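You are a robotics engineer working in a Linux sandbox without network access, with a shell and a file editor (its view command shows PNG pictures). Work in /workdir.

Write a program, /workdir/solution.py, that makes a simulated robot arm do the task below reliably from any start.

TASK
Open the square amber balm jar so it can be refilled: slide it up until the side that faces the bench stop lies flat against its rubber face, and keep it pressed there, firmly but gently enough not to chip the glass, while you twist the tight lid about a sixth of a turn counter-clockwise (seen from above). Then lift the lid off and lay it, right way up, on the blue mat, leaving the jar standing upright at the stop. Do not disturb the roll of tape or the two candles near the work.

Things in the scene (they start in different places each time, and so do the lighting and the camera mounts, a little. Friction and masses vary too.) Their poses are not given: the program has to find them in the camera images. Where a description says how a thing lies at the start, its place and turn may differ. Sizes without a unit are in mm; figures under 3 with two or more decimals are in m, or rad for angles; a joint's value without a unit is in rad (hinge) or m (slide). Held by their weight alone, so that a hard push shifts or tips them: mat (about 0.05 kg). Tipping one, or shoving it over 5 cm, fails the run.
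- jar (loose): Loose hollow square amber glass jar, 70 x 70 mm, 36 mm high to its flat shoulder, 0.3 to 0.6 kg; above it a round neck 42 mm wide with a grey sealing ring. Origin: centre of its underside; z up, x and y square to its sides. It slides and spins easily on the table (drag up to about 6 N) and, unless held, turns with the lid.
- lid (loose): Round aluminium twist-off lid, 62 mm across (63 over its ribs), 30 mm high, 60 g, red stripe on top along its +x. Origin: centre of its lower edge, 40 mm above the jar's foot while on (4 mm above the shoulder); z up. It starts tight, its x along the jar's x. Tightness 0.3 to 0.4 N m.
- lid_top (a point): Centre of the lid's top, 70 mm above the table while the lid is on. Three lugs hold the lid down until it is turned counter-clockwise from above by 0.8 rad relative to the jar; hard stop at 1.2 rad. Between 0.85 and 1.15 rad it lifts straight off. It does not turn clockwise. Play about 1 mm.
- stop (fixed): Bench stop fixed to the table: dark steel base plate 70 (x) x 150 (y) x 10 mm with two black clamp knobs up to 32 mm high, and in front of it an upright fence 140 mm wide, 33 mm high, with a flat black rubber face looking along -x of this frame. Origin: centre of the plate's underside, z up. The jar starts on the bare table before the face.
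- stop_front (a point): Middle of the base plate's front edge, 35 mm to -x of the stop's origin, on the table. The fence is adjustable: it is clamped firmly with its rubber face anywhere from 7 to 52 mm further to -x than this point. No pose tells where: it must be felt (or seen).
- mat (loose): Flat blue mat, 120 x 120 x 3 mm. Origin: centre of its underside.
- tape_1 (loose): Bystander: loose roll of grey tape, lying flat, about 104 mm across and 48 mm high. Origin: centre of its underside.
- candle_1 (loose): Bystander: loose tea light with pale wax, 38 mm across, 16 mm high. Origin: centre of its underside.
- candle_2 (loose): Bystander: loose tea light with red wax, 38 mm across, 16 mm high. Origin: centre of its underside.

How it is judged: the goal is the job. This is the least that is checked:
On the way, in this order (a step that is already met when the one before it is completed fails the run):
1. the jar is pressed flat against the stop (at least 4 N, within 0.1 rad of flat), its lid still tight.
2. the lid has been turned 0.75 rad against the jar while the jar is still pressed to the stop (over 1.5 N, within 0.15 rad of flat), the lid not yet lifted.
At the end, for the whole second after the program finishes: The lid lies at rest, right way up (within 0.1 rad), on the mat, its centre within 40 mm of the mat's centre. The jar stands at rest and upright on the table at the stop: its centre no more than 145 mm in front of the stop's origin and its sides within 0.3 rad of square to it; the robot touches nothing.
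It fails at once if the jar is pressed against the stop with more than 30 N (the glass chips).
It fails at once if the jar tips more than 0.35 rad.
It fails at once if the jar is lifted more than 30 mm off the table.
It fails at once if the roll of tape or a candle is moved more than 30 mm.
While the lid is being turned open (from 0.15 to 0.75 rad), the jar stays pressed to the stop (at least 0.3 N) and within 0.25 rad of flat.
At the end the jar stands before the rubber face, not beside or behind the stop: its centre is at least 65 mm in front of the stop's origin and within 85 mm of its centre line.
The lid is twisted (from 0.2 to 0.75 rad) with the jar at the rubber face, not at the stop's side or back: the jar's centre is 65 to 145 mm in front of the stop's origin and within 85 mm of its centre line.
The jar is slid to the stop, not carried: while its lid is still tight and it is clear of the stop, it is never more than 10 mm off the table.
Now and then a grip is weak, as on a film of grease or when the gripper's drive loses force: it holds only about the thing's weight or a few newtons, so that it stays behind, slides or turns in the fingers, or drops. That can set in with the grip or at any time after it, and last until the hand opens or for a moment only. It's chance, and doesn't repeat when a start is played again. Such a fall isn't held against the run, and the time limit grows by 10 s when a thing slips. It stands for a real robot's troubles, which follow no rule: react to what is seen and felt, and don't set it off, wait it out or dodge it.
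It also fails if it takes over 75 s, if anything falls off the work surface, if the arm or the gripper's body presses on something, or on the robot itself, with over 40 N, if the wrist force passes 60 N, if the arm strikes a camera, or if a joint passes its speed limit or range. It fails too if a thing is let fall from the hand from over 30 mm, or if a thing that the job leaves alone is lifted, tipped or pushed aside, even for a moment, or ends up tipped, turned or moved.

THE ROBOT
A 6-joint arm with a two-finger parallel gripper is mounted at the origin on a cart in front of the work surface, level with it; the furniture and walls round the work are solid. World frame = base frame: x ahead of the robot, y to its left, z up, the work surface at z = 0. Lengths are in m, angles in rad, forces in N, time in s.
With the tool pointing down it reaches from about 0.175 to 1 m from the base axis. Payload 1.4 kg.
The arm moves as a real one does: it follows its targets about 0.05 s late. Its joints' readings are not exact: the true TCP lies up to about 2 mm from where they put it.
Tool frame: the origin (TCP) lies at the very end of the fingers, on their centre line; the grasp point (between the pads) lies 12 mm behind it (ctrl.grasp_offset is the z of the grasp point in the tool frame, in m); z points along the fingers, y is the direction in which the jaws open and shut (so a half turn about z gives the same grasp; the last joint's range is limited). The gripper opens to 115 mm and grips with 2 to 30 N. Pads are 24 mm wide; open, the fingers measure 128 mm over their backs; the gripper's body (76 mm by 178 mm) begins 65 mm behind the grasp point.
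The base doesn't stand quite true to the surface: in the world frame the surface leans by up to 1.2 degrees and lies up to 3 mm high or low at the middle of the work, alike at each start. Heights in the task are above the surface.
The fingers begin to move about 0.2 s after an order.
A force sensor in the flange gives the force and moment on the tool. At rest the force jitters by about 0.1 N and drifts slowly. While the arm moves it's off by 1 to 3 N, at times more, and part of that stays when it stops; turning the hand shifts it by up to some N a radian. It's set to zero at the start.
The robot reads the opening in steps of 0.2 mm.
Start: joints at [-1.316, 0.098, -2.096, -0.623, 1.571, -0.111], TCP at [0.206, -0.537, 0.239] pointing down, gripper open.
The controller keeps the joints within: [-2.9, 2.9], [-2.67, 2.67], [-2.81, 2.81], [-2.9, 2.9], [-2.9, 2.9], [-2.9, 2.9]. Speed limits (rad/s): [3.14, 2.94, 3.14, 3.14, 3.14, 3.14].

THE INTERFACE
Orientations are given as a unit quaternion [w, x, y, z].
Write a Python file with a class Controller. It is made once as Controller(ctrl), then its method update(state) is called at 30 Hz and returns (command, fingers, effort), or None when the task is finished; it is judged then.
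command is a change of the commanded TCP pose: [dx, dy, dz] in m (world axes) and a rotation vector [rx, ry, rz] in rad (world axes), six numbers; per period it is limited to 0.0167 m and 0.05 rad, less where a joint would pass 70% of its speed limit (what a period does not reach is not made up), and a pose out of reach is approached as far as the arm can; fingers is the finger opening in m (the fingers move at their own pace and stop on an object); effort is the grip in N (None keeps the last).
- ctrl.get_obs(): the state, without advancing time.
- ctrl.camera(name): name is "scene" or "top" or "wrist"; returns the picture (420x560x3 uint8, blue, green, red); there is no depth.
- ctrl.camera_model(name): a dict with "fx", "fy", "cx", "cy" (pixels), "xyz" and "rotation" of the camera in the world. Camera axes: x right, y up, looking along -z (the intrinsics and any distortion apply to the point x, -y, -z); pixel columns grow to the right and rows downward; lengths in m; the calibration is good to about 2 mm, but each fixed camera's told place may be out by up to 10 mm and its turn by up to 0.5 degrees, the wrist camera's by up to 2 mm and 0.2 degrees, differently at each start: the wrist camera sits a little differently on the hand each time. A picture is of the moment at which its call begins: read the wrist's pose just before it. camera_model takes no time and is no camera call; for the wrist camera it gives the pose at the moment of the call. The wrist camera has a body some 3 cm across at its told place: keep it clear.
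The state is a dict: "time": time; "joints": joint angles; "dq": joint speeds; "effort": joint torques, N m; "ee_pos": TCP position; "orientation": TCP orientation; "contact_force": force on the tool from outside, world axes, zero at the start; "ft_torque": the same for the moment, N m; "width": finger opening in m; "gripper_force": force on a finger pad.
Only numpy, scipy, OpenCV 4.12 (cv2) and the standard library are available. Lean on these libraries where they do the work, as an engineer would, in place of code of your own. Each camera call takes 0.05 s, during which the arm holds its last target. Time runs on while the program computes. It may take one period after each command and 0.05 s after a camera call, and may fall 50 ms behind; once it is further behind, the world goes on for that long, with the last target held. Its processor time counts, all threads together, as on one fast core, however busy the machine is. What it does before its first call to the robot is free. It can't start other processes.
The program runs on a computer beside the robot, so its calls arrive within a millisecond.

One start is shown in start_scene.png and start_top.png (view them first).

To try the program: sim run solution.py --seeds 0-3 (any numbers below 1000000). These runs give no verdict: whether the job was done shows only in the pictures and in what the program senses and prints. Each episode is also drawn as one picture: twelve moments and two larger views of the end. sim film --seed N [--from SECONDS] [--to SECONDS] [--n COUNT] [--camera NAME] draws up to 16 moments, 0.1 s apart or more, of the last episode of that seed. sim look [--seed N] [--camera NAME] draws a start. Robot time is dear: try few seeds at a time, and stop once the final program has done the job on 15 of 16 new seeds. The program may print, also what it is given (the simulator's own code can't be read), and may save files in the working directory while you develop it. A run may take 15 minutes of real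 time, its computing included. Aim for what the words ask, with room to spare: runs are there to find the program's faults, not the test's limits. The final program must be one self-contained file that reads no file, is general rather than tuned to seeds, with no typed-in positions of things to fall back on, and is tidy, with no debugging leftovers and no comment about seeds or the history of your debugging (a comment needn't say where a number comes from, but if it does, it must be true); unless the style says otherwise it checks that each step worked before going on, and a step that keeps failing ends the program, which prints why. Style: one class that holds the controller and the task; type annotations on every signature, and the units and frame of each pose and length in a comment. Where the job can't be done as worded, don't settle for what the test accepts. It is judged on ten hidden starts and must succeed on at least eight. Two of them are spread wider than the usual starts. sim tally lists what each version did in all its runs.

View /workdir/start_scene.png

View /workdir/start_top.png

```bash
cd /workdir; ls -la; sim --help; sim run --help; sim look --help; sim film --help; nproc; python3 -V
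```

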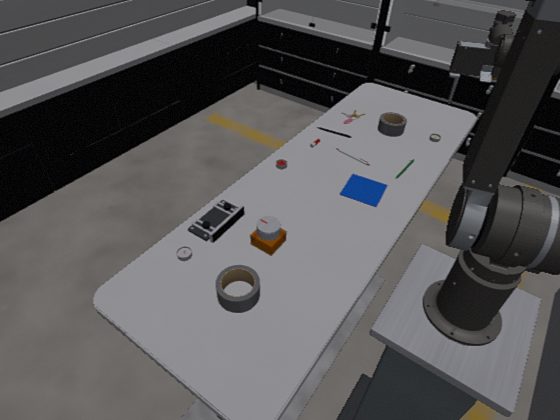

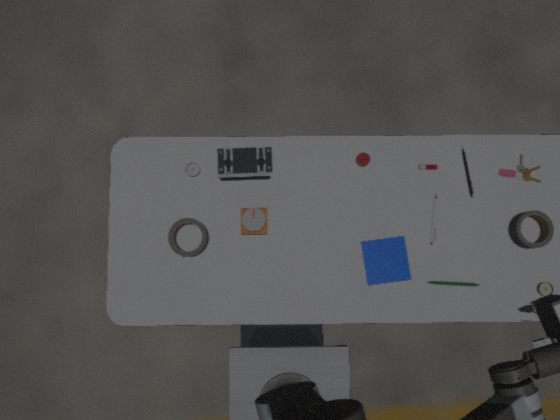

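```text
total 668
drwxr-xr-x  3 agent agent   4096 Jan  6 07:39 .
drwxr-xr-x 23 root  root    4096 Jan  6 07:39 ..
drwxr-xr-x  2 agent agent   4096 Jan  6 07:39 pics
-rw-r--r--  1 agent agent 334753 Jan  1  1970 start_scene.png
-rw-r--r--  1 agent agent 333223 Jan  1  1970 start_top.png
usage: sim [-h] {run,look,film,tally} ...

positional arguments:
  {run,look,film,tally}

options:
  -h, --help            show this help message and exit
usage: sim run [-h] [--seeds SEEDS] [--film] program

positional arguments:
  program

options:
  -h, --help     show this help message and exit
  --seeds SEEDS
  --film
usage: sim look [-h] [--seed SEED] [--camera CAMERA]

options:
  -h, --help       show this help message and exit
  --seed SEED
  --camera CAMERA
usage: sim film [-h] [--seed SEED] [--from START] [--to STOP] [--n N]
                [--camera CAMERA]

options:
  -h, --help       show this help message and exit
  --seed SEED
  --from START
  --to STOP
  --n N
  --camera CAMERA
4
Python 3.13.15
```

```bash
cd /workdir; for s in 0 1 2 3 4 5 6 7 8 9 10 11; do sim look --seed $s --camera top; done; sim look --seed 0 --camera wrist; sim look --seed 1 --camera scene; ls pics; sim tally
```

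```text
picture: /workdir/pics/look_1.png
picture: /workdir/pics/look_2.png
picture: /workdir/pics/look_3.png
picture: /workdir/pics/look_4.png
picture: /workdir/pics/look_5.png
picture: /workdir/pics/look_6.png
picture: /workdir/pics/look_7.png
picture: /workdir/pics/look_8.png
picture: /workdir/pics/look_9.png
picture: /workdir/pics/look_10.png
picture: /workdir/pics/look_11.png
picture: /workdir/pics/look_12.png
picture: /workdir/pics/look_13.png
picture: /workdir/pics/look_14.png
look_1.png
look_10.png
look_11.png
look_12.png
look_13.png
look_14.png
look_2.png
look_3.png
look_4.png
look_5.png
look_6.png
look_7.png
look_8.png
look_9.png
no runs yet
```

```bash
cd /workdir; python3 -c "
import cv2,numpy as np
ims=[cv2.imread(f'pics/look_{i}.png') for i in range(1,15)]
print(ims[0].shape)
cv2.imwrite('m.png',np.vstack([np.hstack(ims[i*3:i*3+3]) for i in range(4)]))
cv2.imwrite('m2.png',np.hstack(ims[12:14]))"
```

View /workdir/m.png

View /workdir/m2.png

```text
(420, 560, 3)
```

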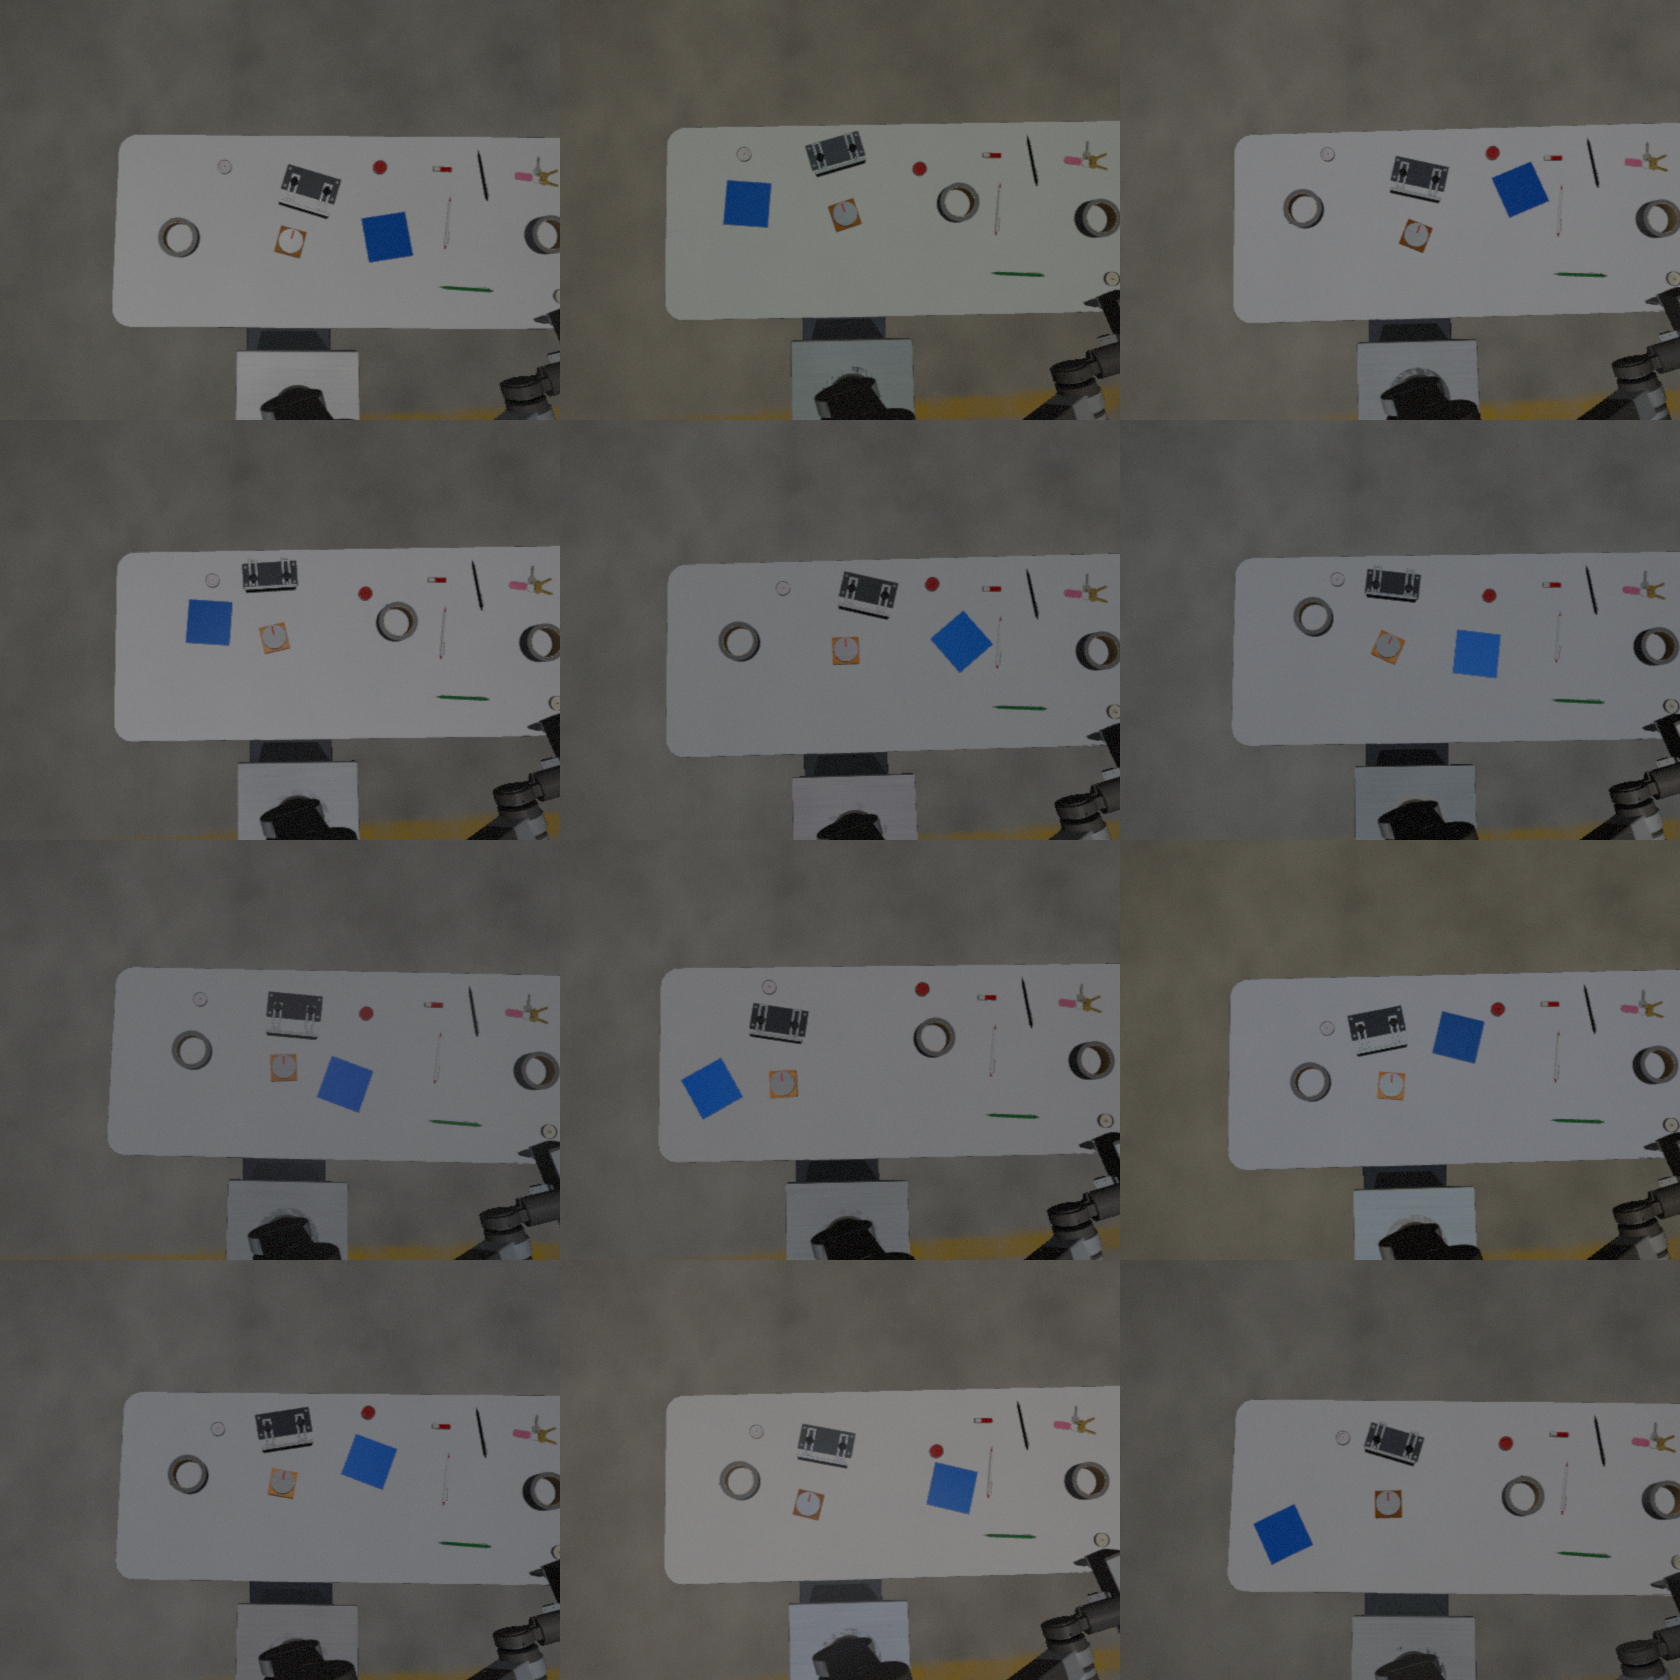

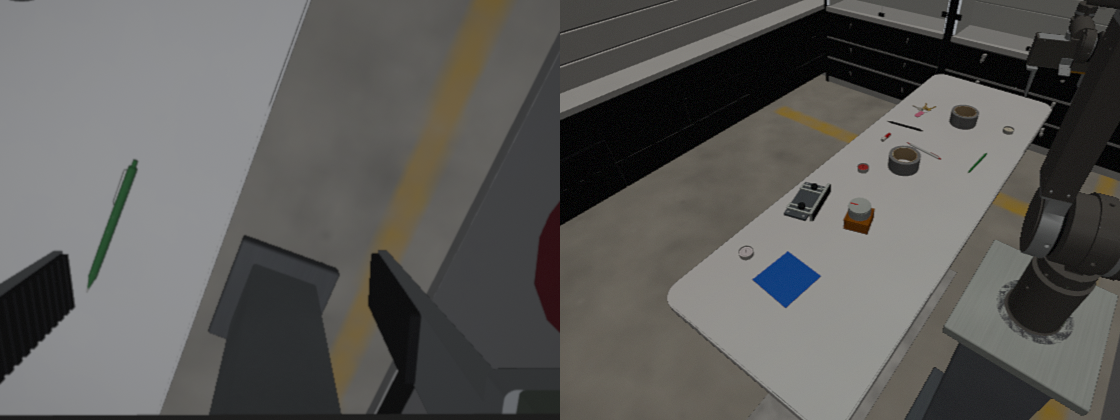

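```bash
cd /workdir; mkdir -p d; cat > probe.py <<'E'
import numpy as np
class Controller:
    def __init__(s,c):
        s.c=c
        for n in ['top','scene','wrist']: print(n,c.camera_model(n))
        print(c.get_obs(), c.grasp_offset, [a for a in dir(c) if a[0]!='_'])
    def update(s,st): return None
E
sim run probe.py --seeds 0; python3 -c "
import cv2,numpy as np
ims=[cv2.resize(cv2.imread(f'pics/look_{i}.png')[120:280,190:370],None,fx=3,fy=3,interpolation=cv2.INTER_CUBIC) for i in (1,2,4,7,6,12)]
cv2.imwrite('m.png',np.vstack([np.hstack(ims[i*3:i*3+3]) for i in range(2)]))"
```

View /workdir/m.png

```text
seed 0: ran (1.3 s)
  peaks (forces smoothed over 0.04 s; joint_speed as a share of its limit): {'wrist_N': 0.01, 'joint_speed': 0.0}
  printed:
    top {'fx': 514.5367104716513, 'fy': 514.5367104716513, 'cx': 275.0776420484374, 'cy': 212.39215143126663, 'xyz': array([0.38803009, 0.06064841, 1.38317412]), 'rotation': array([-0.70625233, -0.03348124,  0.03344142,  0.70637689])}
    scene {'fx': 379.6028128567555, 'fy': 379.6028128567555, 'cx': 276.942705857234, 'cy': 209.53896795561627, 'xyz': array([0.08987196, 0.61347927, 0.78215157]), 'rotation': array([-0.26441647, -0.10941082,  0.3627659 ,  0.8868563 ])}
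    wrist {'fx': 413.0855433977069, 'fy': 413.0855433977069, 'cx': 275.28989068276843, 'cy': 206.33045354043517, 'xyz': array([ 0.20798111, -0.60602067,  0.38667992]), 'rotation': array([-0.18005242,  0.02264395, -0.12278503,  0.97570088])}
    {'time': 0.0, 'joints': array([-1.31642944,  0.09790567, -2.09712724, -0.62241206,  1.57079549,
           -0.11145228]), 'dq': array([ 0.00049807, -0.00039624, -0.00128739, -0.00134839, -0.00133013,
           -0.00026352]), 'effort': array([ 3.01627189e-01, -2.09120766e+01,  1.41916450e+01, -2.28744440e+00,
            8.49361036e-03,  1.75372510e-03]), 'ee_pos': array([ 0.20546647, -0.53623912,  0.23769946]), 'orientation': array([-5.97048251e-04,  8.23927560e-01, -5.66694401e-01, -6.89747760e-04]), 'contact_force': array([0., 0., 0.]), 'ft_torque': array([-3.16337642e-05, -4.45097168e-04,  2.69243906e-04]), 'gripper_force': 0.0, 'width': 0.11518700000000001} -0.0115 ['MotionError', 'camera', 'camera_model', 'get_obs', 'grasp_offset']
1 run
```

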